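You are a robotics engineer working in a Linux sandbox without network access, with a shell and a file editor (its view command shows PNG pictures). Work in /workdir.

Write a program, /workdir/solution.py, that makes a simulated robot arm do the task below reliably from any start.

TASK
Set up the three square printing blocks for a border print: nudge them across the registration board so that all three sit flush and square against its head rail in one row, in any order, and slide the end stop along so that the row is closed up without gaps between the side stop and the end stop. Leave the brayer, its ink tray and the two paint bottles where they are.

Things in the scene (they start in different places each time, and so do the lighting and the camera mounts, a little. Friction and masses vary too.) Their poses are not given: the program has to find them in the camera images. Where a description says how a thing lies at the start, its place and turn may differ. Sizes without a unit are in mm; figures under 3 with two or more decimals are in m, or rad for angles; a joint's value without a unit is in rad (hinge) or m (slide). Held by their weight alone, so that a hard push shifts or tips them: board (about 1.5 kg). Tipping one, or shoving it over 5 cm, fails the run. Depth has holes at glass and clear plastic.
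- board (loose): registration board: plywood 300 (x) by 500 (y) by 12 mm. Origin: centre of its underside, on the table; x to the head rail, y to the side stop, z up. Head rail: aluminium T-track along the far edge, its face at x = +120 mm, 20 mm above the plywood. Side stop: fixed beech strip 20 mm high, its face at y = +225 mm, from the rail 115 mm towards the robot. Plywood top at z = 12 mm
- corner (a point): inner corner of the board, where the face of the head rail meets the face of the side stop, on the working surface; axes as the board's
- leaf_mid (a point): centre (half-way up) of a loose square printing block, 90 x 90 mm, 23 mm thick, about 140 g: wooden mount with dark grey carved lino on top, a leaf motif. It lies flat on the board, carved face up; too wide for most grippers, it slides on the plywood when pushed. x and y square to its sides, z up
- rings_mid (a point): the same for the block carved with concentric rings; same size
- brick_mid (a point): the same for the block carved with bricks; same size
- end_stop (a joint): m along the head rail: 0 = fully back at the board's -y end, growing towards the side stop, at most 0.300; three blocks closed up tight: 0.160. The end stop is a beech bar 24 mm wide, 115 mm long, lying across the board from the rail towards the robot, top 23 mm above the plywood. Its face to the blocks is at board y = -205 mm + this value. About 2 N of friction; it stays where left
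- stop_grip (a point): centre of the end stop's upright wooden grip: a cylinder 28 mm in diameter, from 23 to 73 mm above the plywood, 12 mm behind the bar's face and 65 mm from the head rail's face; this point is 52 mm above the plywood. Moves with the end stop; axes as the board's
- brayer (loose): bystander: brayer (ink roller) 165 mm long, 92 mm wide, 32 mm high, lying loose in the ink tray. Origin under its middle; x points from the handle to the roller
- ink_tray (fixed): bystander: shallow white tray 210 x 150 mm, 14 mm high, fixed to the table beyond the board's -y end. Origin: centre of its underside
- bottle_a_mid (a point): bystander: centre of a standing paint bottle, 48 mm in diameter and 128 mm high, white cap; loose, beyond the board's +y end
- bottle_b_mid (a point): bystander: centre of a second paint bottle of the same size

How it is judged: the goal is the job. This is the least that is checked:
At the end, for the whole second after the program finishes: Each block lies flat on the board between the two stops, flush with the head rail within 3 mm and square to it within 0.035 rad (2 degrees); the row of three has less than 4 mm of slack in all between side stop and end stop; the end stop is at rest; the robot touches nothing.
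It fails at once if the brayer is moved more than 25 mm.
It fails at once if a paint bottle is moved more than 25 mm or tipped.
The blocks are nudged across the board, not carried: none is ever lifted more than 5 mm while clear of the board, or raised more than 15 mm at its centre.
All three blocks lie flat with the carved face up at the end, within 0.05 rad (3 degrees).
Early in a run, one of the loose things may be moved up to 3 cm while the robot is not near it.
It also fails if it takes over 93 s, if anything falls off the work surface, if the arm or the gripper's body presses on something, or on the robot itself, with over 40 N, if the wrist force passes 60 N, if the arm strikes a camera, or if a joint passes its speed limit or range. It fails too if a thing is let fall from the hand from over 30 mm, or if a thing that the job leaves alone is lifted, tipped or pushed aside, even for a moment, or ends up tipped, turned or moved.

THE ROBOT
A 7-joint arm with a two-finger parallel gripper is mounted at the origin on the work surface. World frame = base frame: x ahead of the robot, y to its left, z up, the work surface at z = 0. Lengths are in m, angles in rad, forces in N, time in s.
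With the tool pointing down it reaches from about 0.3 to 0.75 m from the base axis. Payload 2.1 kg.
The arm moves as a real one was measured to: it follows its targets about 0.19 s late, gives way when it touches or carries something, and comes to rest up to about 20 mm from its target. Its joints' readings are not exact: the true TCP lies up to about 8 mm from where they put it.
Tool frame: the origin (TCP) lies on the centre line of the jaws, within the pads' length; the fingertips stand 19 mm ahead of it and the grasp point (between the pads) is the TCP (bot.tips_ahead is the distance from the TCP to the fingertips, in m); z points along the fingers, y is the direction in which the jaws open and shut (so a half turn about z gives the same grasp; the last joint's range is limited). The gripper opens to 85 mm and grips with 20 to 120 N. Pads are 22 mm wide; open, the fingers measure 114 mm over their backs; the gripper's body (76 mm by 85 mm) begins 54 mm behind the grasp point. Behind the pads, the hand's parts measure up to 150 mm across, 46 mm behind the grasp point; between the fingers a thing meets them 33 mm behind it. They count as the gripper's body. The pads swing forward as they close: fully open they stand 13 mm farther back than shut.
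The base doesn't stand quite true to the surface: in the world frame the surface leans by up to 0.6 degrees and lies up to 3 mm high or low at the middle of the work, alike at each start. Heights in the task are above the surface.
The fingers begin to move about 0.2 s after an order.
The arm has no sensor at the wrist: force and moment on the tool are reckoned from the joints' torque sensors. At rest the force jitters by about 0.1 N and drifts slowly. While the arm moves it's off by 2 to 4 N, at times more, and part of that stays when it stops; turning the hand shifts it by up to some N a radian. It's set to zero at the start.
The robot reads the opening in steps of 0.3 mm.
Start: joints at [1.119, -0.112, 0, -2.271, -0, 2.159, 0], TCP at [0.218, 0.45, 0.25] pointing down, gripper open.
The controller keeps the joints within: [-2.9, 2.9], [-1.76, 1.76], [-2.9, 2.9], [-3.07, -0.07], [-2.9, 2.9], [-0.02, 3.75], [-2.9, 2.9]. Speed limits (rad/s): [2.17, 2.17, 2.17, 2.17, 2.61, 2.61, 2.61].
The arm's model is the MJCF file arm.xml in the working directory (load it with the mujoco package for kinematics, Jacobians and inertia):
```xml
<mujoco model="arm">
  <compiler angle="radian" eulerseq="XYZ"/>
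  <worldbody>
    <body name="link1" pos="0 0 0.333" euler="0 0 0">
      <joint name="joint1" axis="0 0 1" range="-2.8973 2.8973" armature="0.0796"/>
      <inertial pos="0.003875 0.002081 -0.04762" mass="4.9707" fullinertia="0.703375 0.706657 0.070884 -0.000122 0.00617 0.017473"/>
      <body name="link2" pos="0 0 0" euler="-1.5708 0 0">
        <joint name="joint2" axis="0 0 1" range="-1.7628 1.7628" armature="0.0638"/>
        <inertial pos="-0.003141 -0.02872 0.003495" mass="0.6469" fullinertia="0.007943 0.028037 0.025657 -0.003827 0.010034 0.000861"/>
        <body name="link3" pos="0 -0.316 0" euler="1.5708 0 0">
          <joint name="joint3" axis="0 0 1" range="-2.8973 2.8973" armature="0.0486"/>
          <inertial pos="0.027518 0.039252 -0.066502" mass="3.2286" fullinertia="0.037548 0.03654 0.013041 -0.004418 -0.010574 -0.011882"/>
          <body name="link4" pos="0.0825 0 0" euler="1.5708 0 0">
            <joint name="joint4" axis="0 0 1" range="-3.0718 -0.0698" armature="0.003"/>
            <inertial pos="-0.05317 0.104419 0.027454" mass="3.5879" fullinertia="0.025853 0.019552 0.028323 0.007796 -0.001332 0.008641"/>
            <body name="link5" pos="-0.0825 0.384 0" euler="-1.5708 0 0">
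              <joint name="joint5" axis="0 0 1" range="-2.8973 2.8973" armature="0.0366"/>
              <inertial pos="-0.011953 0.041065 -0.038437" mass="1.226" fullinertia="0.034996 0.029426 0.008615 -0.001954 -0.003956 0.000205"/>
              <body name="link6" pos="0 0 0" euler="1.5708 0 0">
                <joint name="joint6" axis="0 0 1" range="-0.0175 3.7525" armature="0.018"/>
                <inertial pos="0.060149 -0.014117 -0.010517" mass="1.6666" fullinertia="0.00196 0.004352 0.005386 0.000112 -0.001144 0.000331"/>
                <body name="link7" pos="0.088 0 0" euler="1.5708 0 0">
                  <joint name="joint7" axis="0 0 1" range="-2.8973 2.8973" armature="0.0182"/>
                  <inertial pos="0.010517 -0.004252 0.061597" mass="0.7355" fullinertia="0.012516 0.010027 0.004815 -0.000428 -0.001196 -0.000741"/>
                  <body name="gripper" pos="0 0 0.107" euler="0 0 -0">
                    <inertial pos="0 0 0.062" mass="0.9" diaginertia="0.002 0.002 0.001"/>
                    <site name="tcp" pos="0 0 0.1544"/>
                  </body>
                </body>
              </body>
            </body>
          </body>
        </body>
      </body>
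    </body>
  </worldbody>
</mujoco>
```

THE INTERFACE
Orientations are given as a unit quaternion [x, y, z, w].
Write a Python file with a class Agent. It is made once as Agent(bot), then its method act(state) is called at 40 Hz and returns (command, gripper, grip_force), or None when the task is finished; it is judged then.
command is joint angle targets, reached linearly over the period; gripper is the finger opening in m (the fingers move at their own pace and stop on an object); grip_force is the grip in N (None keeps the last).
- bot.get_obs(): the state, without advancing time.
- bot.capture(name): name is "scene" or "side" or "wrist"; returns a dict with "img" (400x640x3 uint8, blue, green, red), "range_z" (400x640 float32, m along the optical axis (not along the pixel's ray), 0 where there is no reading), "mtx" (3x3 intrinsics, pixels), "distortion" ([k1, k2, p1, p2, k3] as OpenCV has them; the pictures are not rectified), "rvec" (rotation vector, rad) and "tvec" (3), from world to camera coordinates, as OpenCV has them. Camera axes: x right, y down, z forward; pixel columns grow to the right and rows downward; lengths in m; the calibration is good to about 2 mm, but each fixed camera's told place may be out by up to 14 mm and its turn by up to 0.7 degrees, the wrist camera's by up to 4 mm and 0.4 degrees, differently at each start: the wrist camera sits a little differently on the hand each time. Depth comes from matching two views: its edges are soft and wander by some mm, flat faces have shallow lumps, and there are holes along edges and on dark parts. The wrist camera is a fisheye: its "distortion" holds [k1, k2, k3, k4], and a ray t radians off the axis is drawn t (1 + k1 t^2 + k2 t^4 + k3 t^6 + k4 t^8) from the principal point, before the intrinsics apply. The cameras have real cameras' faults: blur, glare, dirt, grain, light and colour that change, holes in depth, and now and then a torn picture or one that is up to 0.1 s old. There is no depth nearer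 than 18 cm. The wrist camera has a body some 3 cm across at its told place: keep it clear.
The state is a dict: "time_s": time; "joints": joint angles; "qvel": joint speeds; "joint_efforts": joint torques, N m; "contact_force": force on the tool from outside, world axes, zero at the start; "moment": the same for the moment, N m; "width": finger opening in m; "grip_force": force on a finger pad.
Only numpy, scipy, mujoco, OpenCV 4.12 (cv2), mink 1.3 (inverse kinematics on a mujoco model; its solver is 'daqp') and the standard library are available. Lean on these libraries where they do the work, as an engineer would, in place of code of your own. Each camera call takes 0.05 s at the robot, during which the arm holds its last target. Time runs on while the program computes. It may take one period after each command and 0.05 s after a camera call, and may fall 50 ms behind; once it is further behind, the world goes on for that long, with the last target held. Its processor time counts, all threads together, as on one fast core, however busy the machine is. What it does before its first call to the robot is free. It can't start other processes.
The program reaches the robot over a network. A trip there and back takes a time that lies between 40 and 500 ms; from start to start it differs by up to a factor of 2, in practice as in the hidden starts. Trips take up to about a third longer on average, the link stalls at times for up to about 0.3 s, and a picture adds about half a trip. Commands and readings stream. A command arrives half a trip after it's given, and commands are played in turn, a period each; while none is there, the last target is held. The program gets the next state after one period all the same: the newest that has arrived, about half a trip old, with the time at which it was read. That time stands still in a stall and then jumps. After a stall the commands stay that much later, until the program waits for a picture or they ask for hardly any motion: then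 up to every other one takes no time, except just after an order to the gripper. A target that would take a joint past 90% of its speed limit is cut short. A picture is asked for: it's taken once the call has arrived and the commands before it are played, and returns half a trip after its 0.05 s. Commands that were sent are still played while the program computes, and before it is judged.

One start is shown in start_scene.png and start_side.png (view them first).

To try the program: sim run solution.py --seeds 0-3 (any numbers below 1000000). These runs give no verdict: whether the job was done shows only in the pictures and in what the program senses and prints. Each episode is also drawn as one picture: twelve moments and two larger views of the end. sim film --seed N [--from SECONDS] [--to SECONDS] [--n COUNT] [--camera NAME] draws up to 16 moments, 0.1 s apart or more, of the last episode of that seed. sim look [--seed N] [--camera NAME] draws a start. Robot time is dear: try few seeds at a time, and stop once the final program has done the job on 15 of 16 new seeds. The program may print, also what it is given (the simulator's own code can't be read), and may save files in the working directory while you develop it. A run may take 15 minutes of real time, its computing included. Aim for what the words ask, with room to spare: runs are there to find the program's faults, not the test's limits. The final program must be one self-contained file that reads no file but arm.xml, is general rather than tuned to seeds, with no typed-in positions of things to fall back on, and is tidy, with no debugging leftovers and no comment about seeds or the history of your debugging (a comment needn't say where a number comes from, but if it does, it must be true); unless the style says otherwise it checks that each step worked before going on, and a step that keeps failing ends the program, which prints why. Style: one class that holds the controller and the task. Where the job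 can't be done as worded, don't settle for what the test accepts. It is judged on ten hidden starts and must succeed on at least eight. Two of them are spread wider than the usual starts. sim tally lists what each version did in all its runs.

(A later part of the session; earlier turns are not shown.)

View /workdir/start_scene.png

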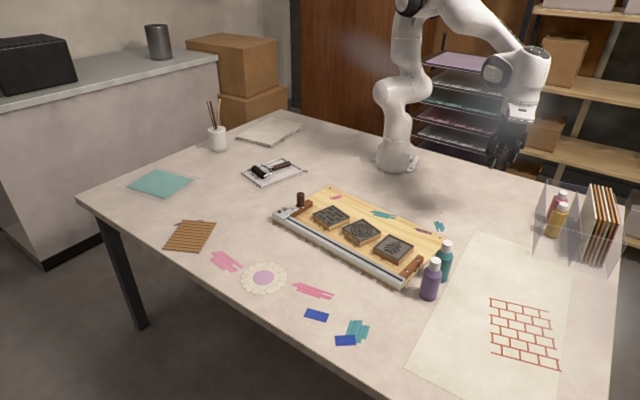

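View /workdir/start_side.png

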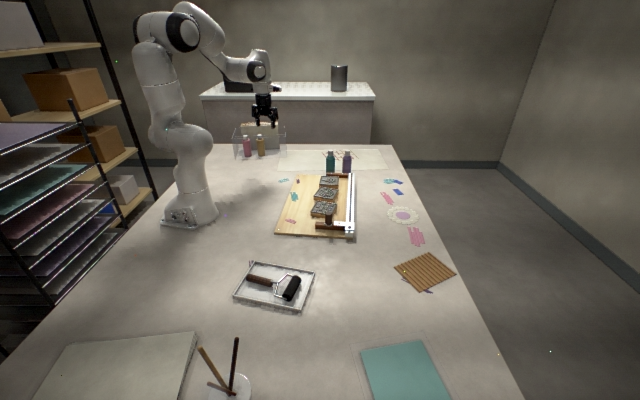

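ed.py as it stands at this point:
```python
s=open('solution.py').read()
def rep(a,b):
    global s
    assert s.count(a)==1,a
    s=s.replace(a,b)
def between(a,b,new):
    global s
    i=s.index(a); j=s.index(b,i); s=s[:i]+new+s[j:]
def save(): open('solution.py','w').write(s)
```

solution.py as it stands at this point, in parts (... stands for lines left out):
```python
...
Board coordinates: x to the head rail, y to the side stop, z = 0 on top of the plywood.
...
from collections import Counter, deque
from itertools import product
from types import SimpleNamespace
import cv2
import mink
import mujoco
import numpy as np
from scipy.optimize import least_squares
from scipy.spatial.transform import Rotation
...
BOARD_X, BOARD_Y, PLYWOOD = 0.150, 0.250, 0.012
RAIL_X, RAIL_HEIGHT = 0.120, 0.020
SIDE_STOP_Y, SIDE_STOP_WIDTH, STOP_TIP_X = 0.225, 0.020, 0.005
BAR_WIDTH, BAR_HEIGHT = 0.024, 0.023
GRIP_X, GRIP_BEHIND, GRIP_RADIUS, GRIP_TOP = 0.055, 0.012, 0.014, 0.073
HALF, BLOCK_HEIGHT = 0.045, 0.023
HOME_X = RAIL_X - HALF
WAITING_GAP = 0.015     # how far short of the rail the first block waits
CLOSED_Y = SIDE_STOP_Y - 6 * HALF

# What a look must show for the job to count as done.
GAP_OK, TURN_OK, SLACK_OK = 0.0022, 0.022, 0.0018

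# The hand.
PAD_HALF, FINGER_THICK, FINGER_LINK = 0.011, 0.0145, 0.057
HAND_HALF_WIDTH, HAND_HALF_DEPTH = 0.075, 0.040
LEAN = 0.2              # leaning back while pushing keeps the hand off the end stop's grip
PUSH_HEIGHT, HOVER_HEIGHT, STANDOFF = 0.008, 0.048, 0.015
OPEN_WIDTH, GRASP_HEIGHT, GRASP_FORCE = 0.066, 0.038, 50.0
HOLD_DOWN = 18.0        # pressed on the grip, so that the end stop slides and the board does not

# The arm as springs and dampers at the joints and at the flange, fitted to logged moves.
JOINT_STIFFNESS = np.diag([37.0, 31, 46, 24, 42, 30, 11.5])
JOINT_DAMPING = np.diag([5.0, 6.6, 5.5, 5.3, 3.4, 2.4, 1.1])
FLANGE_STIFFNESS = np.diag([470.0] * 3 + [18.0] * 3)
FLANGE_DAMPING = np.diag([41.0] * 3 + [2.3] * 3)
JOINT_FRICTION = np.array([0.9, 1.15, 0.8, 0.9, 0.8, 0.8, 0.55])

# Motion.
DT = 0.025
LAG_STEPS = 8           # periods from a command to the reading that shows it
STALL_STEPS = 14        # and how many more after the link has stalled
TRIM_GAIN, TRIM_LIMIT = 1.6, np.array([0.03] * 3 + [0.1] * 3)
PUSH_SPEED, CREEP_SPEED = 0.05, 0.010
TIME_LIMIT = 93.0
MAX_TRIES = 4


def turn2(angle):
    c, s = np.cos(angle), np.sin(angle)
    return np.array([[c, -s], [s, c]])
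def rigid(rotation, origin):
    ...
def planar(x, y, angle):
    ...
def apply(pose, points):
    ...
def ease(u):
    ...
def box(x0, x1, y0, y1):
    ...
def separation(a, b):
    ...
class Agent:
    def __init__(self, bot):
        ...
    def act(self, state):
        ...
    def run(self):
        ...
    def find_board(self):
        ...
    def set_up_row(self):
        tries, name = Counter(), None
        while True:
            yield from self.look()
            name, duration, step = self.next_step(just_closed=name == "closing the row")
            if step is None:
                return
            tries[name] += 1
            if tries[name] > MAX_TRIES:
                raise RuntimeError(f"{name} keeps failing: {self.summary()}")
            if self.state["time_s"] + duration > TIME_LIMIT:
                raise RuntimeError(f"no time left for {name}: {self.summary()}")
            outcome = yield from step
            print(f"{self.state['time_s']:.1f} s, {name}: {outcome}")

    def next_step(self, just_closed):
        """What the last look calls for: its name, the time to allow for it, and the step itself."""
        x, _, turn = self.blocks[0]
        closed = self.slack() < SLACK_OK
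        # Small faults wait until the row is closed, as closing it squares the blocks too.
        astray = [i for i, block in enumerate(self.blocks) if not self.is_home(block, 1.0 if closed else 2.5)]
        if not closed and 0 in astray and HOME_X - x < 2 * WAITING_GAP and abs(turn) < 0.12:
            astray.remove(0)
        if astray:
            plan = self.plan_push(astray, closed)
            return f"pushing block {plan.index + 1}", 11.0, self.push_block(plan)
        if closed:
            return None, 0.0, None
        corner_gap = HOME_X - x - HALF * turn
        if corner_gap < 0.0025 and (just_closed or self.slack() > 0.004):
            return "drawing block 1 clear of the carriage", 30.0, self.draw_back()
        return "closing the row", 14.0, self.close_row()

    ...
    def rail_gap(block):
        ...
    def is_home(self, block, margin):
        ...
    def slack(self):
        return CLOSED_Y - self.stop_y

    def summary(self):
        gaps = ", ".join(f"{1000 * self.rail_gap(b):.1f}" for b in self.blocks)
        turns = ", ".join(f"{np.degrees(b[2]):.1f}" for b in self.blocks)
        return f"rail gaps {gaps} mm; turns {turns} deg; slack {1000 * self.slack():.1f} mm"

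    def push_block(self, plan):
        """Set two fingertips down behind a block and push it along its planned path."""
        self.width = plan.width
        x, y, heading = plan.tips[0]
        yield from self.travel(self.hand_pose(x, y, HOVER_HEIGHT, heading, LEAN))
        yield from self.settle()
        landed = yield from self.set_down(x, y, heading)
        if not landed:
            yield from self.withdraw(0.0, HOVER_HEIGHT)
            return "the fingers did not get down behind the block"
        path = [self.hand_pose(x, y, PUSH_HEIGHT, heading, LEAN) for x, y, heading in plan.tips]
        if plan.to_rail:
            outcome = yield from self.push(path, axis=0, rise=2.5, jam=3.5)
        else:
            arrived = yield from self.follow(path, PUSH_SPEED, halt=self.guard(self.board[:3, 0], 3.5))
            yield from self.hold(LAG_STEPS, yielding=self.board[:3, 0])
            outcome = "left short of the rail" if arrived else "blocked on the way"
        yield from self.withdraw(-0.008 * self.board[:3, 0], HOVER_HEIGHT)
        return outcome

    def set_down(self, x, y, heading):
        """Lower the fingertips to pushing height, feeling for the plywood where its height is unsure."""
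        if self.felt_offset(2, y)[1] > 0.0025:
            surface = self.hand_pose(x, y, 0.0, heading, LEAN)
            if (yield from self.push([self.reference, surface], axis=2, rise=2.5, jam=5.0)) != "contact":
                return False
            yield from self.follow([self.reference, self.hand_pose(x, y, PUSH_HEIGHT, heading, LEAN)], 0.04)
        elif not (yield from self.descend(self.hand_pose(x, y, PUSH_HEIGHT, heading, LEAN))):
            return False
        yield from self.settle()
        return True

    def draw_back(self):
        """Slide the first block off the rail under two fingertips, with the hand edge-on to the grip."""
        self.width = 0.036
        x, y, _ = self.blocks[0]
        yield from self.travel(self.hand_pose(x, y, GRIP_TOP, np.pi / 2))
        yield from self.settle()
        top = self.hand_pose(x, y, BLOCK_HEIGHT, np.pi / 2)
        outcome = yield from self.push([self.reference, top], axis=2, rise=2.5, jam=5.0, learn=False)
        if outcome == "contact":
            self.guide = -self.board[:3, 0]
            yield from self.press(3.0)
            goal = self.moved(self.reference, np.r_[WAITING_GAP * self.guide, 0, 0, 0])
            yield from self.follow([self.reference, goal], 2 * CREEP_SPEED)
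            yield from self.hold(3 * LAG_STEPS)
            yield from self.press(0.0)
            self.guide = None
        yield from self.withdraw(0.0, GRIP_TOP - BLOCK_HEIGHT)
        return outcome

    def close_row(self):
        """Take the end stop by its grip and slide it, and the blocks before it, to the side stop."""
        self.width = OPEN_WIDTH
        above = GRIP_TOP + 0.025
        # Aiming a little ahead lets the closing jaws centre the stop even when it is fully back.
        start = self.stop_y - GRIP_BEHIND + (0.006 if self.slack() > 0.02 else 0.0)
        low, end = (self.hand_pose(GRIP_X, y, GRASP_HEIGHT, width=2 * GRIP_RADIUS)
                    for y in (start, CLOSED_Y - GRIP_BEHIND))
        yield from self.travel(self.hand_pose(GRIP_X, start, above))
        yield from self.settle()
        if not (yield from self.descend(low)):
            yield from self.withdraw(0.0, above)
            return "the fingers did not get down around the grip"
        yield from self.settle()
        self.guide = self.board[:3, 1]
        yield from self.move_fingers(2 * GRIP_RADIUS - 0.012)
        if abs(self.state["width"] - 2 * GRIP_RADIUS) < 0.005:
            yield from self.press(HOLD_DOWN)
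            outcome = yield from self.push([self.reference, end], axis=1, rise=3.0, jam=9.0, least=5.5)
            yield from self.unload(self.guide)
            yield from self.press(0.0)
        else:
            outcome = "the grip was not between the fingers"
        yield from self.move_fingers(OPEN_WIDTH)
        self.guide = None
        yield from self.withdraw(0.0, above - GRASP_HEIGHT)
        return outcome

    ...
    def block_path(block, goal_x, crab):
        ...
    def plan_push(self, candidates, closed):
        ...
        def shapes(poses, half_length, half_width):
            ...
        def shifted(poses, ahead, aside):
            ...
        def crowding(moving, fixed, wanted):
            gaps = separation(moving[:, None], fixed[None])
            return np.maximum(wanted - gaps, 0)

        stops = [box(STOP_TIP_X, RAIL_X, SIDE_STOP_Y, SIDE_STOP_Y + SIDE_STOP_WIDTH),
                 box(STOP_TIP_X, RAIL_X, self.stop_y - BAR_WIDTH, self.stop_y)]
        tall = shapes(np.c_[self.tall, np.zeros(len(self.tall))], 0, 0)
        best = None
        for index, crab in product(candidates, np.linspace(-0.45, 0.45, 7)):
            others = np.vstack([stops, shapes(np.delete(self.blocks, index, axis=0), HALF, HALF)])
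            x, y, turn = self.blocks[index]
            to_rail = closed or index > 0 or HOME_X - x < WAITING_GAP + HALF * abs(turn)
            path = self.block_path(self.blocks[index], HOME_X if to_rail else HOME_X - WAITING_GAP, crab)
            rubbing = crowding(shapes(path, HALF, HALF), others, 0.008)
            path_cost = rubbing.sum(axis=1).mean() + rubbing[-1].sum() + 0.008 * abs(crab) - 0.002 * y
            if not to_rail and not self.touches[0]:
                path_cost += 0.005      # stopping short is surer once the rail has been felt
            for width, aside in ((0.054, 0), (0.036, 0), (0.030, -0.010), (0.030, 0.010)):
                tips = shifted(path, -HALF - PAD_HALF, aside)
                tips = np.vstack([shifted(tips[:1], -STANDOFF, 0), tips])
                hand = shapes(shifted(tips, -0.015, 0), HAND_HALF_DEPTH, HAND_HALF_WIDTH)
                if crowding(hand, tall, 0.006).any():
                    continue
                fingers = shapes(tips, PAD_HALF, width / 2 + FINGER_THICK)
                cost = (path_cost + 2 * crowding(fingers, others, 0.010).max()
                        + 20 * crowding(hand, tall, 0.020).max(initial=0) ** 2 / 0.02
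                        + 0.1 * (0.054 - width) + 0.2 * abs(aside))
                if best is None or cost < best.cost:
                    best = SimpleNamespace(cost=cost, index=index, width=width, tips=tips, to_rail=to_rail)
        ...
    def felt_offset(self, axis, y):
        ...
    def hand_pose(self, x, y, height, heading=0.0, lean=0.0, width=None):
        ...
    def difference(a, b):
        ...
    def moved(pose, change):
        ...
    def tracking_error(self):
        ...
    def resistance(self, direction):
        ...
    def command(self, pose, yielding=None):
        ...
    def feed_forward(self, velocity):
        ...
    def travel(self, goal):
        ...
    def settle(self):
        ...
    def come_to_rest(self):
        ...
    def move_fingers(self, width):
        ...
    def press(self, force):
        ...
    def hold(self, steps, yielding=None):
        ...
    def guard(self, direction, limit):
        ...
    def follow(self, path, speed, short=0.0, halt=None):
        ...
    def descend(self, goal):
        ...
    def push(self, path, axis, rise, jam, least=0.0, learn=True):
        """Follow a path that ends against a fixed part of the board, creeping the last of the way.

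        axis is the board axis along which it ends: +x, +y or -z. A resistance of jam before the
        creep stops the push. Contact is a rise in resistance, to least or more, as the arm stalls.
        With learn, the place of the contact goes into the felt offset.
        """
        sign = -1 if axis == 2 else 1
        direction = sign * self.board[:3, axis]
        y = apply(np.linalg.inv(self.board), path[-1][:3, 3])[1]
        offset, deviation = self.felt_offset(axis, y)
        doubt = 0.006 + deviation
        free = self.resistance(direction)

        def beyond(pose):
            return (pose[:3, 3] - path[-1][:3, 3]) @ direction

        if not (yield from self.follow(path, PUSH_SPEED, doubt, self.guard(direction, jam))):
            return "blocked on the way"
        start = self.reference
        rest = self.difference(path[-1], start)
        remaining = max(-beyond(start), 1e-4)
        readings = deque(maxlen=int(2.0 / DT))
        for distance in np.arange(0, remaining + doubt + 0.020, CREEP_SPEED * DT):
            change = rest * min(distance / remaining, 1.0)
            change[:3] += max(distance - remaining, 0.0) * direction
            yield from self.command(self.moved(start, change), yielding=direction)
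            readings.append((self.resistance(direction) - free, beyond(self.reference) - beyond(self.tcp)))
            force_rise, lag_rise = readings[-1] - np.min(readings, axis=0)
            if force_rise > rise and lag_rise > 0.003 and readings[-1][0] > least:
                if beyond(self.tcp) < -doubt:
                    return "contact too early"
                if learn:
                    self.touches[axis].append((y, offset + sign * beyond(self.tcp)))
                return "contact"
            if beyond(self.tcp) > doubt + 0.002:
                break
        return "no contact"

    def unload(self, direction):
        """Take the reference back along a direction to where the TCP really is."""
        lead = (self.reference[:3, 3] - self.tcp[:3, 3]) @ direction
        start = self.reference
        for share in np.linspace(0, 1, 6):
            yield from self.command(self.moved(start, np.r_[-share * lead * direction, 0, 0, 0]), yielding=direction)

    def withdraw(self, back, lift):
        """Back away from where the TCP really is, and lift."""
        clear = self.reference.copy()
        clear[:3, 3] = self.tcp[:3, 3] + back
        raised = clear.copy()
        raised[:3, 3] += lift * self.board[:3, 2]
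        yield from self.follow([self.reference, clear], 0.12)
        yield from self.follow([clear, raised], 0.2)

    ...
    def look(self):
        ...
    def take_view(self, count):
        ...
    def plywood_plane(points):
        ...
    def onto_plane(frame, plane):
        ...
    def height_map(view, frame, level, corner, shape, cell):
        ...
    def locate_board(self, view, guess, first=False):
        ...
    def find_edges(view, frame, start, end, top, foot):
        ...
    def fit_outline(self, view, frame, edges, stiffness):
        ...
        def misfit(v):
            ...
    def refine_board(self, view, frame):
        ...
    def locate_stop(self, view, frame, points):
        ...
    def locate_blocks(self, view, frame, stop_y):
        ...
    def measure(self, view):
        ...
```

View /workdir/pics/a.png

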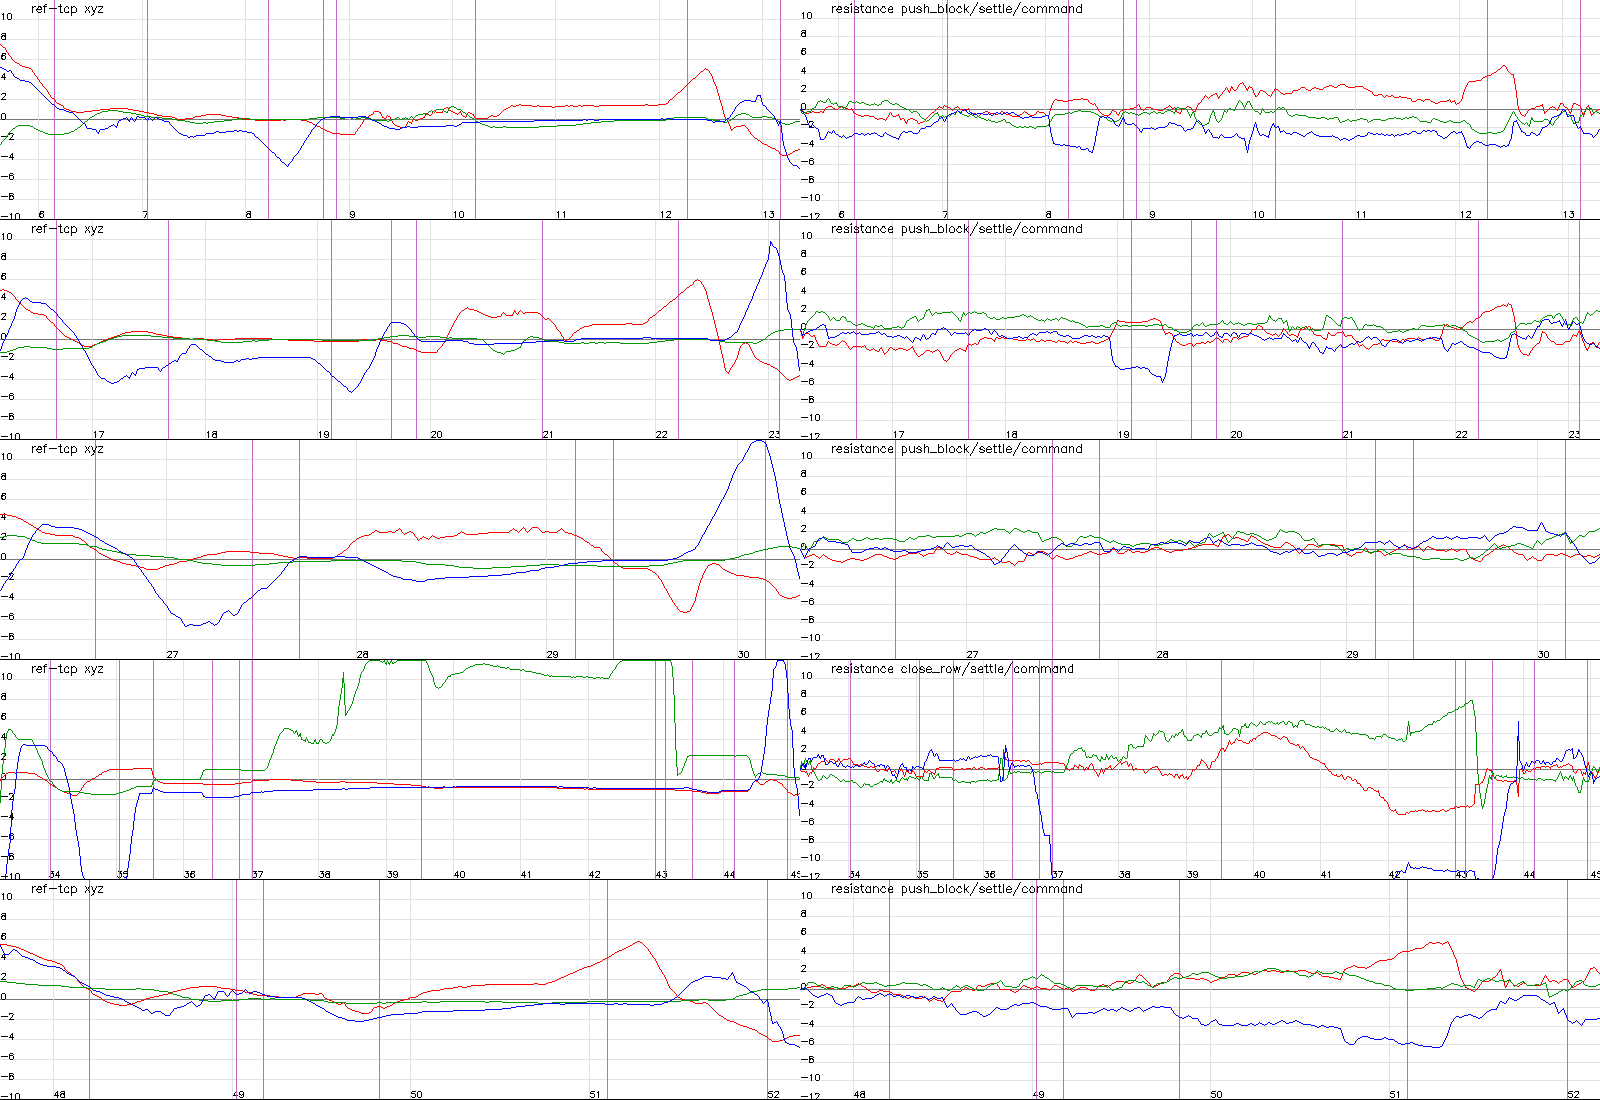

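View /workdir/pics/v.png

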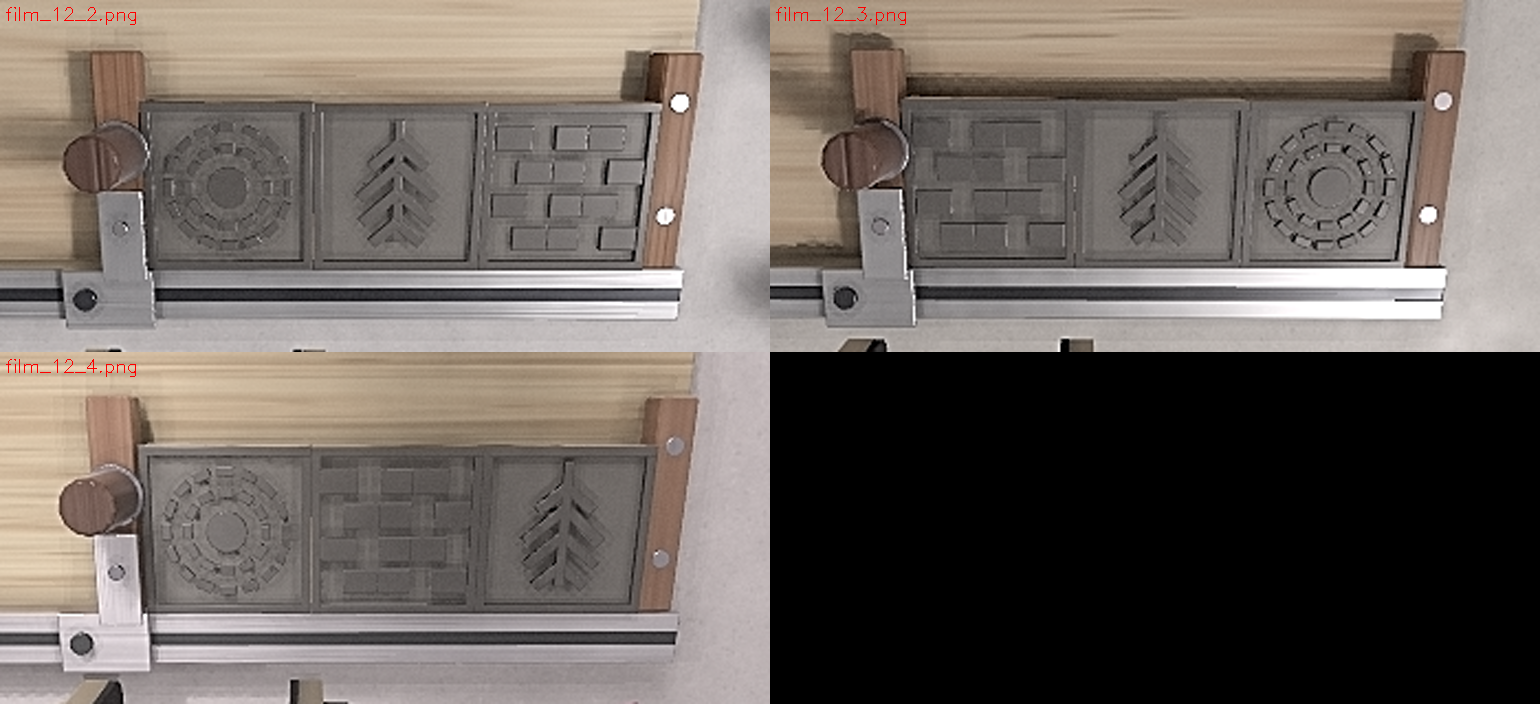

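```bash
cd /workdir; python - <<'E'
from ed import *
rep("            yield from self.unload(self.guide)\n","")
between("    def unload","    def withdraw","")
rep("HOLD_DOWN = 18.0","HOLD_DOWN = 22.0")
rep("HAND_HALF_WIDTH, HAND_HALF_DEPTH = 0.075, 0.040","HAND_HALF_WIDTH, HAND_HALF_DEPTH = 0.075, 0.025")
rep('''                hand = shapes(shifted(tips, -0.015, 0), HAND_HALF_DEPTH, HAND_HALF_WIDTH)
''','''                hand = np.vstack([shapes(shifted(tips, -0.015, 0), HAND_HALF_DEPTH, HAND_HALF_WIDTH),
                                  shapes(shifted(tips, *CAMERA_PLACE), CAMERA_HALF, CAMERA_HALF)])
''')
rep('''PUSH_HEIGHT, HOVER''','''CAMERA_PLACE, CAMERA_HALF = (-0.093, 0.022), 0.016     # from the fingertips, when leaning
PUSH_HEIGHT, HOVER''')
rep("rise=2.5, jam=3.5)","rise=2.5, jam=BLOCK_JAM)")
rep("self.board[:3, 0], 3.5))","self.board[:3, 0], BLOCK_JAM))")
rep("TIME_LIMIT = 93.0","BLOCK_JAM = 4.0         # far more than a free block resists\nTIME_LIMIT = 93.0")
between("                if beyond(self.tcp) < -doubt:","    def withdraw",'''                break
            if beyond(self.tcp) > doubt + 0.002:
                break
        else:
            touched = False
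''' if False else '''                touched = True
            if touched or beyond(self.tcp) > doubt + 0.002:
                break
        if not touched or beyond(self.tcp) < -doubt:
            self.touches[axis].clear()      # the offset may be wrong: feel for it afresh
            return "contact too early" if touched else "no contact"
        if learn:
            self.touches[axis].append((y, offset + sign * beyond(self.tcp)))
        return "contact"

''')
rep('''        readings = deque(maxlen=int(2.0 / DT))
''','''        readings, touched = deque(maxlen=int(2.0 / DT)), False
''')
rep('''            if force_rise > rise and lag_rise > 0.003 and readings[-1][0] > least:
                touched = True
''','''            touched = force_rise > rise and lag_rise > 0.003 and readings[-1][0] > least
''')
rep('''        while True:
            yield from self.look()
''','''        yield from self.look()
        while True:
''')
rep('''            outcome = yield from step
            print(f"{self.state['time_s']:.1f} s, {name}: {outcome}")
''','''            board, touches = self.board, [list(known) for known in self.touches]
            outcome = yield from step
            print(f"{self.state['time_s']:.1f} s, {name}: {outcome}")
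            yield from self.look()
            if np.linalg.norm(self.board[:2, 3] - board[:2, 3]) > 0.004:
                # Contacts with a board that has moved say nothing sure about the offset.
                self.touches = [min(pair, key=len) for pair in zip(touches, self.touches)]
''')
rep('''        closed = self.slack() < SLACK_OK
''','''        waiting = HOME_X - x > WAITING_GAP / 3
        closed = self.slack() < (0.003 if waiting and just_closed else SLACK_OK)
''')
rep('''", 11.0, self.push_block(plan)''','''", 9.0 if closed else 12.0, self.push_block(plan)''')
rep('''            return "drawing block 1 clear of the carriage", 30.0''','''            # This undoes work, so it needs the time to close the row and push the block again too.
            return "drawing block 1 clear of the carriage", 32.0''')
rep('"closing the row", 14.0','"closing the row", 15.0')
save()
E
cat solution.py tail.py > dev.py; for s in 12 24 33; do sim run dev.py --seeds $s > o$s.txt & done; wait; cat o12.txt o24.txt o33.txt | sed 's/\] \[\[.*\]\]$/]/'
```

```text
seed 12: ran (58.38 s, 0.39 s of it while the program computed)
  peaks (forces smoothed over 0.04 s; joint_speed as a share of its limit): {'wrist_N': 20.69, 'joint_speed': 0.6}
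  printed:
      look 4.4 True [482.9 129.6  15.8] -5.47 rail gaps 81.1, 37.3, 76.4 mm; turns 1.7, -1.3, -13.3 deg; slack 133.8 mm [-101.   35.  156.]
      plan 2 0.054 -0.3 [[-60.0, 172.0, -233.0], [19.0, 153.0, 0.0]] tall 0.296
    14.5 s, pushing block 3: contact
      look 16.2 True [482.9 129.1  15.8] -5.43 rail gaps 80.5, 37.0, 0.2 mm; turns 1.2, -1.3, -0.2 deg; slack 133.8 mm [-101.   35.  154.]
      plan 1 0.054 -0.1 [[-32.0, 37.0, -22.0], [19.0, 35.0, 0.0]] tall 0.296
    24.6 s, pushing block 2: contact
      look 26.1 True [482.9 129.   15.8] -5.5 rail gaps 81.0, -0.0, 0.8 mm; turns 1.6, -0.1, -0.4 deg; slack 133.3 mm [-100.   36.  155.]
      plan 0 0.054 0.2 [[-76.0, -103.0, 28.0], [4.0, -100.0, 0.0]] tall 0.296
    32.2 s, pushing block 1: left short of the rail
      look 33.9 True [482.9 129.   15.8] -5.47 rail gaps 14.5, -0.1, 1.1 mm; turns -0.7, 0.1, -0.7 deg; slack 133.5 mm [-98.  36. 155.]
    46.8 s, closing the row: contact
      look 48.3 True [483.2 128.7  15.9] -5.44 rail gaps 13.9, 0.1, 0.7 mm; turns -0.2, 0.3, -0.5 deg; slack -0.1 mm [  1.  89. 180.]
      plan 0 0.036 35.8 [[-10.0, 1.0, -3.0], [19.0, 1.0, 0.0]] tall 0.296
    54.7 s, pushing block 1: contact
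      look 56.3 True [482.9 128.6  15.8] -5.46 rail gaps 1.3, 0.2, 0.6 mm; turns 0.4, 0.2, -0.2 deg; slack 0.1 mm [ -0.  90. 180.]
    done at 56.3 s: rail gaps 1.3, 0.2, 0.6 mm; turns 0.4, 0.2, -0.2 deg; slack 0.1 mm
    data/r2185678.pkl
seed 12 drawn, picture: /workdir/pics/film_13_12.png
1 run
seed 24: ran (66.67 s, 0.68 s of it while the program computed)
  peaks (forces smoothed over 0.04 s; joint_speed as a share of its limit): {'wrist_N': 23.04, 'joint_speed': 0.51}
  printed:
      look 4.1 True [465.   63.1  13.2] 1.58 rail gaps 36.8, 47.3, 65.2 mm; turns 3.6, -3.4, -13.7 deg; slack 150.9 mm [-103.   35.  160.]
      plan 2 0.054 -0.3 [[-48.0, 177.0, -240.0], [19.0, 158.0, 0.0]] tall 0.296
    14.4 s, pushing block 3: contact
      look 16.1 True [465.2  62.3  13.1] 1.6 rail gaps 36.5, 47.3, 0.7 mm; turns 3.3, -3.6, -0.2 deg; slack 150.7 mm [-103.   34.  161.]
      plan 1 0.054 -0.1 [[-40.0, 39.0, -63.0], [19.0, 34.0, 0.0]] tall 0.296
    24.9 s, pushing block 2: contact
      look 26.6 True [465.3  62.5  13.2] 1.63 rail gaps 36.5, 0.7, 0.8 mm; turns 3.3, 0.8, -0.2 deg; slack 150.0 mm [-103.   35.  160.]
      plan 0 0.054 0.2 [[-30.0, -107.0, 57.0], [4.0, -103.0, 0.0]] tall 0.296
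    31.9 s, pushing block 1: left short of the rail
      look 33.6 True [465.2  62.3  13.3] 1.63 rail gaps 14.2, 0.1, 0.5 mm; turns -1.0, 0.3, -0.4 deg; slack 150.6 mm [-103.   35.  161.]
    47.0 s, closing the row: contact
      look 48.5 True [465.2  63.5  13.3] 1.55 rail gaps 13.7, -0.1, 0.5 mm; turns -0.5, 0.0, -0.3 deg; slack -1.0 mm [ -1.  88. 180.]
      plan 0 0.036 39.4 [[-9.0, -1.0, -8.0], [19.0, -1.0, 0.0]] tall 0.296
    55.3 s, pushing block 1: contact
      look 57.0 True [465.1  63.2  13.2] 1.52 rail gaps 1.6, -0.1, 0.7 mm; turns -1.4, -0.1, -0.5 deg; slack -0.1 mm [  0.  90. 180.]
      plan 0 0.036 35.0 [[4.0, 2.0, -24.0], [20.0, 0.0, 0.0]] tall 0.296
    63.0 s, pushing block 1: contact
      look 64.5 True [464.9  63.3  13.2] 1.54 rail gaps 0.8, -0.1, 0.4 mm; turns 0.0, -0.1, -0.2 deg; slack -0.3 mm [ -0.  90. 180.]
    done at 64.5 s: rail gaps 0.8, -0.1, 0.4 mm; turns 0.0, -0.1, -0.2 deg; slack -0.3 mm
    data/r2185812.pkl
seed 24 drawn, picture: /workdir/pics/film_14_24.png
1 run
seed 33: ran (62.9 s, 0.48 s of it while the program computed)
  peaks (forces smoothed over 0.04 s; joint_speed as a share of its limit): {'wrist_N': 21.76, 'joint_speed': 0.6}
  printed:
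      look 4.3 True [455.  115.4  12.5] 5.0 rail gaps 82.0, 60.9, 49.6 mm; turns 1.3, -13.6, 9.0 deg; slack 155.0 mm [-100.   33.  155.]
      plan 2 0.054 -0.3 [[-38.0, 144.0, 156.0], [19.0, 156.0, 0.0]] tall 0.284
    15.1 s, pushing block 3: contact
      look 16.9 True [459.4 116.   12.3] 3.74 rail gaps 82.1, 61.5, 0.4 mm; turns 1.3, -13.5, 0.7 deg; slack 155.2 mm [-100.   33.  157.]
      plan 1 0.054 -0.1 [[-45.0, 49.0, -236.0], [19.0, 31.0, 0.0]] tall 0.284
    26.3 s, pushing block 2: contact
      look 27.8 True [459.1 115.9  12.3] 3.84 rail gaps 81.8, 0.9, 0.0 mm; turns 1.2, -0.5, 0.6 deg; slack 154.8 mm [-100.   32.  156.]
      plan 0 0.054 0.2 [[-77.0, -101.0, 21.0], [4.0, -100.0, 0.0]] tall 0.284
    36.7 s, pushing block 1: left short of the rail
      look 38.6 True [459.3 116.   12.4] 3.83 rail gaps 13.4, 0.7, 0.3 mm; turns -0.5, -0.4, 0.6 deg; slack 155.4 mm [-101.   32.  157.]
    51.5 s, closing the row: contact
      look 53.0 True [458.7 118.2  12.5] 3.78 rail gaps 13.2, 0.7, -0.3 mm; turns 0.4, 0.3, 0.5 deg; slack -0.8 mm [  1.  90. 180.]
      plan 0 0.036 35.3 [[-9.0, 1.0, 8.0], [19.0, 1.0, 0.0]] tall 0.284
    59.2 s, pushing block 1: contact
      look 60.8 True [458.6 118.   12.3] 3.79 rail gaps 1.1, 0.7, -0.0 mm; turns -0.1, -0.5, 0.5 deg; slack -0.2 mm [  0.  90. 180.]
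    done at 60.8 s: rail gaps 1.1, 0.7, -0.0 mm; turns -0.1, -0.5, 0.5 deg; slack -0.2 mm
    data/r2185725.pkl
seed 33 drawn, picture: /workdir/pics/film_15_33.png
1 run
```

```bash
cd /workdir; python pl.py data/r2185725.pkl pics/a.png; grep -o '\[\[\[.*' o33.txt | tail -1;  grep -o '\[\[\[.*' o24.txt | tail -1;  grep -o '\[\[\[.*' o12.txt | tail -1
```

View /workdir/pics/a.png

```text
[[[30.8, 0.4], [3.0, 0.1]], [[-57.0, 1.8]], [[50.1, 2.2], [-101.5, 1.6]]]
[[[157.7, 3.6], [33.9, 0.7], [3.9, -0.6], [5.1, -0.9]], [[-57.0, 5.4]], [[177.4, 2.4], [39.0, 0.9]]]
[[[153.4, -0.8], [35.0, -3.0], [3.0, -4.4]], [[-57.0, 2.2]], [[173.0, 0.6], [36.8, -1.1]]]
```

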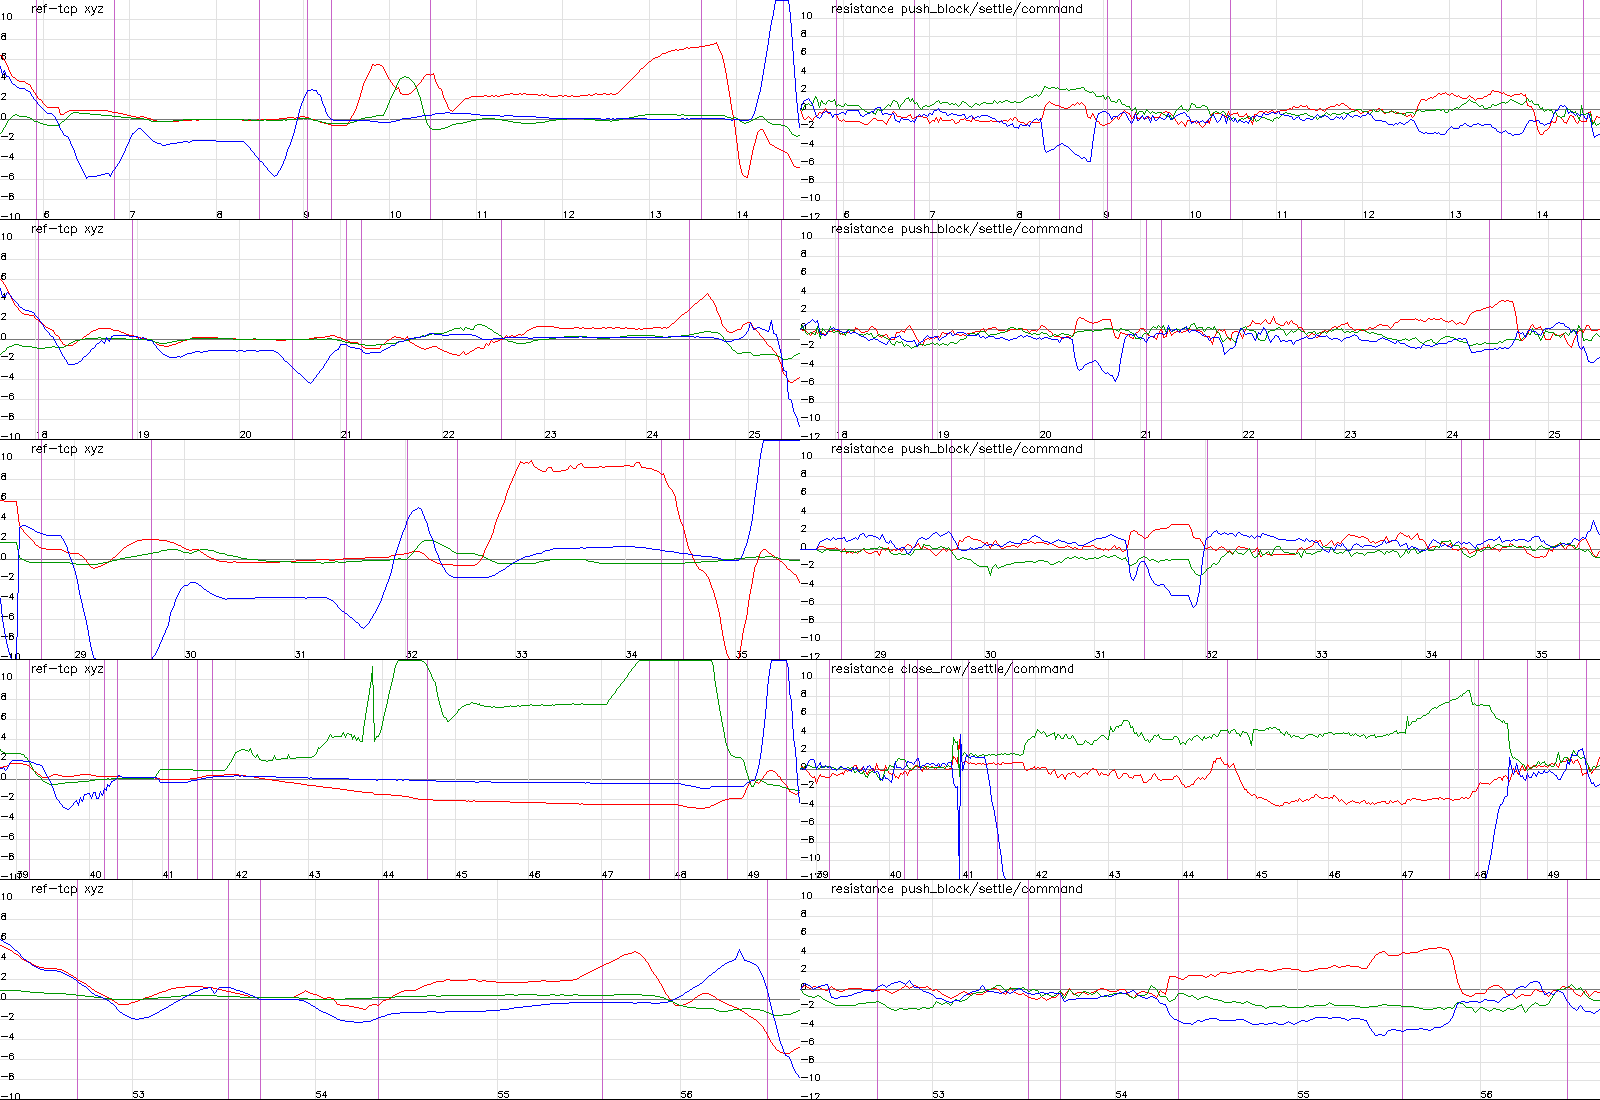

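```bash
cd /workdir; python - <<'E'
from ed import *
rep("rise=2.5, jam=BLOCK_JAM)","rise=1.5, jam=BLOCK_JAM)")
rep("deque(maxlen=int(2.0 / DT)), False","deque(maxlen=int(0.65 * rise / DT)), False     # a small rise must be a quick one")
rep("touched = force_rise > rise and lag_rise > 0.003 and","touched = self.fresh and force_rise > rise and lag_rise > 0.0035 and")
save()
E
cat > st.py <<'E'
import numpy as np
from solution import *
np.set_printoptions(precision=3,suppress=True,linewidth=160)
class B: tips_ahead=.019
a=Agent(B()); rng=np.random.default_rng(0); sh=lambda b:np.r_[b,HALF,HALF]; worst=[];gave=0;rail=0
for n in range(200):
    a.stop_y=-.205+rng.uniform(0,.04)
    stops=[box(.005,.12,.225,.245),box(.005,.12,a.stop_y-.024,a.stop_y),box(.12,.15,-.25,.25)]
    while 1:
        b=np.c_[rng.uniform(-.01,.05,3),np.array([-.098,.033,.158])+rng.uniform(-.01,.01,3),rng.uniform(-.42,.42,3)]
        t=rng.uniform(0,6.3); b[rng.integers(3),:2]+=.03*np.array([np.cos(t),np.sin(t)])
        if all(separation(sh(b[i]),o)>.001 for i in range(3) for o in stops+[sh(b[j]) for j in range(i)]): break
    c=np.array([rng.uniform(-.08,.1),.25+.024+rng.uniform(.015,.05)]); t=np.linspace(0,6.3,30); a.tall=c+.024*np.c_[np.cos(t),np.sin(t)]
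    a.blocks=b.copy(); todo=[0,1,2]; a.touches=[[],[],[]]; w=[1,1]
    while todo:
        try: p=a.plan_push(todo,False)
        except RuntimeError: gave+=1; print('gave',b[2],c); break
        T=p.tips[1:]; oth=stops[:2]+[sh(a.blocks[j]) for j in range(3) if j!=p.index]
        d=T[:,:2]+.056*np.c_[np.cos(T[:,2]),np.sin(T[:,2])]; u=np.array([-np.sin(T[0,2]),np.cos(T[0,2])]); off=(a.blocks[p.index,:2]-d[0])@u
        d+=off*np.c_[-np.sin(T[:,2]),np.cos(T[:,2])]
        w[0]=min(w[0],min(separation(sh(np.r_[x,h]),o) for x,h in zip(d,T[:,2]) for o in oth))
        w[1]=min(w[1],min(separation(np.r_[x,PAD_HALF,p.width/2+.0145],o) for x in p.tips for o in oth))
        rail+= p.index==0 and p.to_rail
        a.blocks[p.index]=np.r_[d[-1],0]; todo.remove(p.index); a.touches[0].append((0,0))
    worst.append(w)
print(np.percentile(np.array(worst)*1000,[0,1,5,20],axis=0),gave,rail)
q0=np.array([1.119,-.112,0,-2.271,0,2.159,0]); a.fresh=False; a.touches=[[],[],[]]
for bx,by,yaw in ((.40,0,.3),(.40,0,-.3),(.40,.16,.3),(.61,.16,-.3),(.61,-.1,.3)):
    a.board=planar(bx,by,yaw); a.board[2,3]=.012
    for args in ((.075,.02,.26),(.10,.04,.34),(-.085,.17,.008,-.4,LEAN),(-.085,.03,.008,.4,LEAN),(-.085,-.1,.008,-.4,LEAN),(.055,-.217,.04),(.075,-.1,.023,np.pi/2)):
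        a.target.update(np.array([0,0,0,-2.3,0,2.3,0.])); P=a.hand_pose(*args); a.references.extend([P]*30)
        for i in range(80): next(a.command(P))
        e=np.linalg.norm(a.difference(P,a.target.get_transform_frame_to_world('tcp','site').as_matrix()))
        if e>1e-3 or a.target.q[3]<-2.9 or a.target.q[3]>-.9: print(bx,by,yaw,args,a.target.q,e)
E
python st.py
```

```text
[[ 1.04   9.276]
 [ 1.253  9.889]
 [ 2.144 10.328]
 [ 4.575 13.033]] 0 16
0.4 0 0.3 (-0.085, 0.17, 0.008, -0.4, 0.2) [ 0.245 -0.044 -0.    -2.985 -1.388  3.073  1.727] 2.1822830380403714e-11
0.4 0 0.3 (-0.085, 0.03, 0.008, 0.4, 0.2) [ 0.198 -0.039 -0.    -2.975  1.264  3.041 -1.757] 9.185499487195928e-12
0.4 0 -0.3 (-0.085, 0.03, 0.008, 0.4, 0.2) [ 0.248 -0.001 -0.    -3.067  0.236  3.268 -0.089] 9.450193888791734e-11
0.4 0 -0.3 (-0.085, -0.1, 0.008, -0.4, 0.2) [-0.5   -0.039  0.    -2.981 -1.494  3.102  1.69 ] 4.601115218216795e-11
0.61 0.16 -0.3 (0.1, 0.04, 0.34) [ 0.231  0.731  0.    -0.762 -0.     1.493  0.531] 4.551528090909513e-11
```

```bash
cd /workdir; python - <<'E'
from ed import *
rep("LEAN = 0.2              # leaning back while pushing keeps the hand off the end stop's grip","LEAN = 0.2              # leaning back keeps the hand off the end stop's grip when pushing beside it")
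rep("CAMERA_PLACE, CAMERA_HALF = (-0.093, 0.022), 0.016     # from the fingertips, when leaning","CAMERA_BACK, CAMERA_ASIDE, CAMERA_HALF = 0.066, 0.022, 0.016\nHAND_UP, CAMERA_UP = 0.065, 0.140       # above the fingertips: the hand's widest part, the camera")
rep('''                hand = np.vstack([shapes(shifted(tips, -0.015, 0), HAND_HALF_DEPTH, HAND_HALF_WIDTH),
                                  shapes(shifted(tips, *CAMERA_PLACE), CAMERA_HALF, CAMERA_HALF)])
''','''                hand = np.vstack([
                    shapes(shifted(tips, -HAND_UP * lean, 0), HAND_HALF_DEPTH, HAND_HALF_WIDTH),
                    shapes(shifted(tips, -CAMERA_BACK - CAMERA_UP * lean, CAMERA_ASIDE), CAMERA_HALF, CAMERA_HALF)])
''')
rep('''            rubbing = crowding''','''            lean = LEAN if to_rail and path[-1, 1] - self.stop_y < HAND_HALF_WIDTH + 0.02 else 0.0
            rubbing = crowding''')
rep("tips=tips, to_rail=to_rail)","tips=tips, lean=lean, to_rail=to_rail)")
i=s.index('    def push_block') ; 
import ed
i=ed.s.index('    def push_block'); j=ed.s.index('    def set_down'); k=ed.s.index('    def draw_back')
ed.s=ed.s[:i]+ed.s[i:j].replace('LEAN','plan.lean').replace('self.set_down(x, y, heading)','self.set_down(x, y, heading, plan.lean)')+ed.s[j:k].replace('LEAN','lean').replace('x, y, heading):','x, y, heading, lean):')+ed.s[k:]
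save()
E
sed -i 's/,LEAN)/,0)/g' st.py; python st.py; cat solution.py tail.py > dev.py; for s in 2 11 21 31; do sim run dev.py --seeds $s > o$s.txt & done; wait; cat o2.txt o11.txt o21.txt o31.txt | sed '/look [0-4]/s/\] \[\[.*\]\]$/]/' | grep -v plan
```

```text
[[ 1.04   9.276]
 [ 1.253  9.889]
 [ 2.144 10.328]
 [ 4.575 13.033]] 0 16
0.4 0 0.3 (-0.085, 0.17, 0.008, -0.4, 0) [ 0.473 -0.073 -0.    -3.022 -0.     2.949  0.573] 1.3058572776026398e-10
0.4 0 0.3 (-0.085, 0.03, 0.008, 0.4, 0) [ 0.011 -0.055 -0.    -2.997 -0.     2.942 -0.689] 2.332460820099364e-11
0.4 0 -0.3 (-0.085, 0.03, 0.008, 0.4, 0) [ 0.163 -0.009  0.    -2.93  -0.     2.921  0.063] 1.1916902058564136e-10
0.4 0 -0.3 (-0.085, -0.1, 0.008, -0.4, 0) [-0.239 -0.082  0.    -3.034 -0.     2.952  0.461] 3.7495281602041516e-12
0.61 0.16 -0.3 (0.1, 0.04, 0.34) [ 0.231  0.731  0.    -0.762 -0.     1.493  0.531] 4.551528090909513e-11
seed 2: ran (58.94 s, 0.52 s of it while the program computed)
  peaks (forces smoothed over 0.04 s; joint_speed as a share of its limit): {'wrist_N': 22.24, 'joint_speed': 0.49}
  printed:
      look 4.2 True [438.5  64.1  12. ] -7.28 rail gaps 71.6, 82.0, 55.6 mm; turns -12.1, -14.6, 3.8 deg; slack 140.5 mm [-95.  33. 162.]
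    13.5 s, pushing block 3: contact
      look 15.2 True [438.4  63.7  12. ] -7.27 rail gaps 71.2, 81.8, 0.3 mm; turns -12.2, -14.9, -0.3 deg; slack 140.2 mm [-95.  33. 164.]
    22.5 s, pushing block 2: contact
      look 24.2 True [438.4  64.   12.1] -7.24 rail gaps 71.1, 0.6, -0.1 mm; turns -12.1, -0.6, 0.1 deg; slack 140.5 mm [-95.  31. 164.]
    32.8 s, pushing block 1: left short of the rail
      look 34.7 True [438.3  64.2  12.2] -7.22 rail gaps 15.8, 0.5, -0.3 mm; turns -0.7, -0.6, -0.2 deg; slack 140.4 mm [-98.  31. 164.]
    47.3 s, closing the row: contact
      look 48.8 True [438.3  64.7  12.1] -7.3 rail gaps 16.0, 0.1, 0.0 mm; turns -0.4, -0.0, -0.3 deg; slack -0.0 mm [ -0.  90. 180.]
    55.3 s, pushing block 1: contact
      look 56.9 True [438.3  64.7  12. ] -7.32 rail gaps 1.1, 0.7, 0.8 mm; turns 0.2, -0.5, 0.8 deg; slack -0.1 mm [ -0.  90. 180.] [[[162.9, -3.7], [30.2, -6.4], [-0.1, -7.5]], [[-57.0, 0.0]], [[157.6, 2.9], [-80.6, 2.1]]]
    done at 56.9 s: rail gaps 1.1, 0.7, 0.8 mm; turns 0.2, -0.5, 0.8 deg; slack -0.1 mm
    data/r2188649.pkl
seed 2 drawn, picture: /workdir/pics/film_17_2.png
1 run
seed 11: ran (59.3 s, 0.77 s of it while the program computed)
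  peaks (forces smoothed over 0.04 s; joint_speed as a share of its limit): {'wrist_N': 21.76, 'joint_speed': 0.48}
  printed:
      look 4.3 True [476.2 -42.   12.2] -8.49 rail gaps 58.3, 40.8, 77.0 mm; turns -12.3, 9.7, 0.2 deg; slack 136.3 mm [-100.   32.  164.]
    14.6 s, pushing block 3: contact
      look 16.4 True [476.2 -42.   12.4] -8.41 rail gaps 58.0, 40.4, 1.4 mm; turns -12.2, 9.6, 1.3 deg; slack 136.3 mm [-100.   32.  167.]
    25.3 s, pushing block 2: contact
      look 27.0 True [476.4 -42.   12.4] -8.4 rail gaps 58.4, 0.7, 0.2 mm; turns -12.2, 0.3, 0.1 deg; slack 136.3 mm [-100.   35.  167.]
    32.7 s, pushing block 1: left short of the rail
      look 34.4 True [476.5 -42.3  12.5] -8.42 rail gaps 14.0, 1.0, 0.5 mm; turns -0.6, 0.4, 0.6 deg; slack 136.0 mm [-100.   35.  167.]
    47.1 s, closing the row: contact
      look 48.6 True [476.7 -41.1  12.4] -8.49 rail gaps 13.8, 1.5, 0.4 mm; turns 0.2, -1.0, -0.1 deg; slack 0.2 mm [ -0.  90. 180.]
    55.2 s, pushing block 1: contact
      look 57.0 True [476.5 -41.   12.3] -8.44 rail gaps 1.0, 1.0, 0.4 mm; turns 0.1, -1.1, -0.3 deg; slack -0.2 mm [ -0.  90. 180.] [[[164.3, -3.1], [33.1, -6.1], [-0.2, -7.4]], [[-57.0, -0.2]], [[164.0, 2.4], [20.4, 0.8]]]
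    done at 57.0 s: rail gaps 1.0, 1.0, 0.4 mm; turns 0.1, -1.1, -0.3 deg; slack -0.2 mm
    data/r2188624.pkl
seed 11 drawn, picture: /workdir/pics/film_16_11.png
1 run
seed 21: ran (56.11 s, 0.58 s of it while the program computed)
  peaks (forces smoothed over 0.04 s; joint_speed as a share of its limit): {'wrist_N': 22.68, 'joint_speed': 0.48}
  printed:
      look 4.1 True [490.5  35.4  12.2] -7.16 rail gaps 41.2, 36.9, 55.9 mm; turns -13.6, 5.9, 6.7 deg; slack 155.1 mm [-101.   33.  165.]
    14.0 s, pushing block 3: contact
      look 15.7 True [491.1  35.2  12.2] -7.26 rail gaps 41.0, 37.2, 0.8 mm; turns -13.0, 5.7, -0.1 deg; slack 155.4 mm [-101.   33.  168.]
    24.0 s, pushing block 2: contact
      look 25.5 True [491.3  35.5  12.2] -7.19 rail gaps 41.5, 0.9, 1.0 mm; turns -13.5, 0.3, 0.4 deg; slack 156.0 mm [-101.   36.  168.]
    30.6 s, pushing block 1: left short of the rail
      look 32.2 True [491.1  35.6  12.2] -7.25 rail gaps 14.9, 0.8, 0.6 mm; turns -0.1, 0.5, 0.2 deg; slack 154.7 mm [-104.   36.  168.]
    44.8 s, closing the row: contact
      look 46.2 True [491.2  36.3  12.2] -7.18 rail gaps 15.1, 0.9, 0.9 mm; turns 0.4, -0.4, 0.9 deg; slack 0.0 mm [  0.  90. 180.]
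    52.6 s, pushing block 1: contact
      look 54.1 True [491.1  36.3  12.1] -7.12 rail gaps 1.4, 0.7, 0.3 mm; turns 0.1, 0.3, 0.3 deg; slack 0.3 mm [ -0.  90. 180.] [[[166.2, 1.7], [33.8, -2.0], [1.2, -2.9]], [[-57.0, 0.9]], [[156.9, 2.6], [26.2, 1.8]]]
    done at 54.1 s: rail gaps 1.4, 0.7, 0.3 mm; turns 0.1, 0.3, 0.3 deg; slack 0.3 mm
    data/r2188562.pkl
seed 21 drawn, picture: /workdir/pics/film_18_21.png
1 run
seed 31: ran (58.21 s, 0.73 s of it while the program computed)
  peaks (forces smoothed over 0.04 s; joint_speed as a share of its limit): {'wrist_N': 23.01, 'joint_speed': 0.47}
  printed:
      look 4.2 True [474.6  86.5  12.6] 0.43 rail gaps 55.3, 44.5, 58.8 mm; turns -10.8, 16.7, -13.7 deg; slack 159.6 mm [-101.   29.  154.]
    14.7 s, pushing block 3: contact
      look 16.5 True [475.3  86.6  12.5] 0.29 rail gaps 54.5, 44.5, 1.2 mm; turns -10.3, 16.7, -0.7 deg; slack 159.7 mm [-101.   28.  152.]
    25.1 s, pushing block 2: contact
      look 26.6 True [475.3  86.9  12.5] 0.38 rail gaps 55.7, 1.3, 1.0 mm; turns -11.1, -0.7, -0.5 deg; slack 160.0 mm [-102.   32.  152.]
    32.1 s, pushing block 1: left short of the rail
      look 33.9 True [475.4  86.9  12.6] 0.46 rail gaps 15.6, 1.1, 0.7 mm; turns -0.6, -0.7, -0.7 deg; slack 160.3 mm [-103.   33.  152.]
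    46.5 s, closing the row: contact
      look 48.0 True [475.3  87.1  12.5] 0.42 rail gaps 15.3, 0.6, 0.7 mm; turns -0.2, 0.0, -0.7 deg; slack -0.1 mm [ -0.  90. 180.]
    54.4 s, pushing block 1: contact
      look 56.1 True [475.3  86.8  12.4] 0.35 rail gaps 1.8, 1.1, 1.0 mm; turns 0.6, -0.1, -0.5 deg; slack -0.2 mm [ -0.  90. 180.] [[[152.2, 1.1], [31.4, -1.6], [-2.6, -2.5]], [[-57.0, -2.5]], [[170.9, 2.4], [7.9, 1.7]]]
    done at 56.1 s: rail gaps 1.8, 1.1, 1.0 mm; turns 0.6, -0.1, -0.5 deg; slack -0.2 mm
    data/r2188528.pkl
seed 31 drawn, picture: /workdir/pics/film_19_31.png
1 run
```

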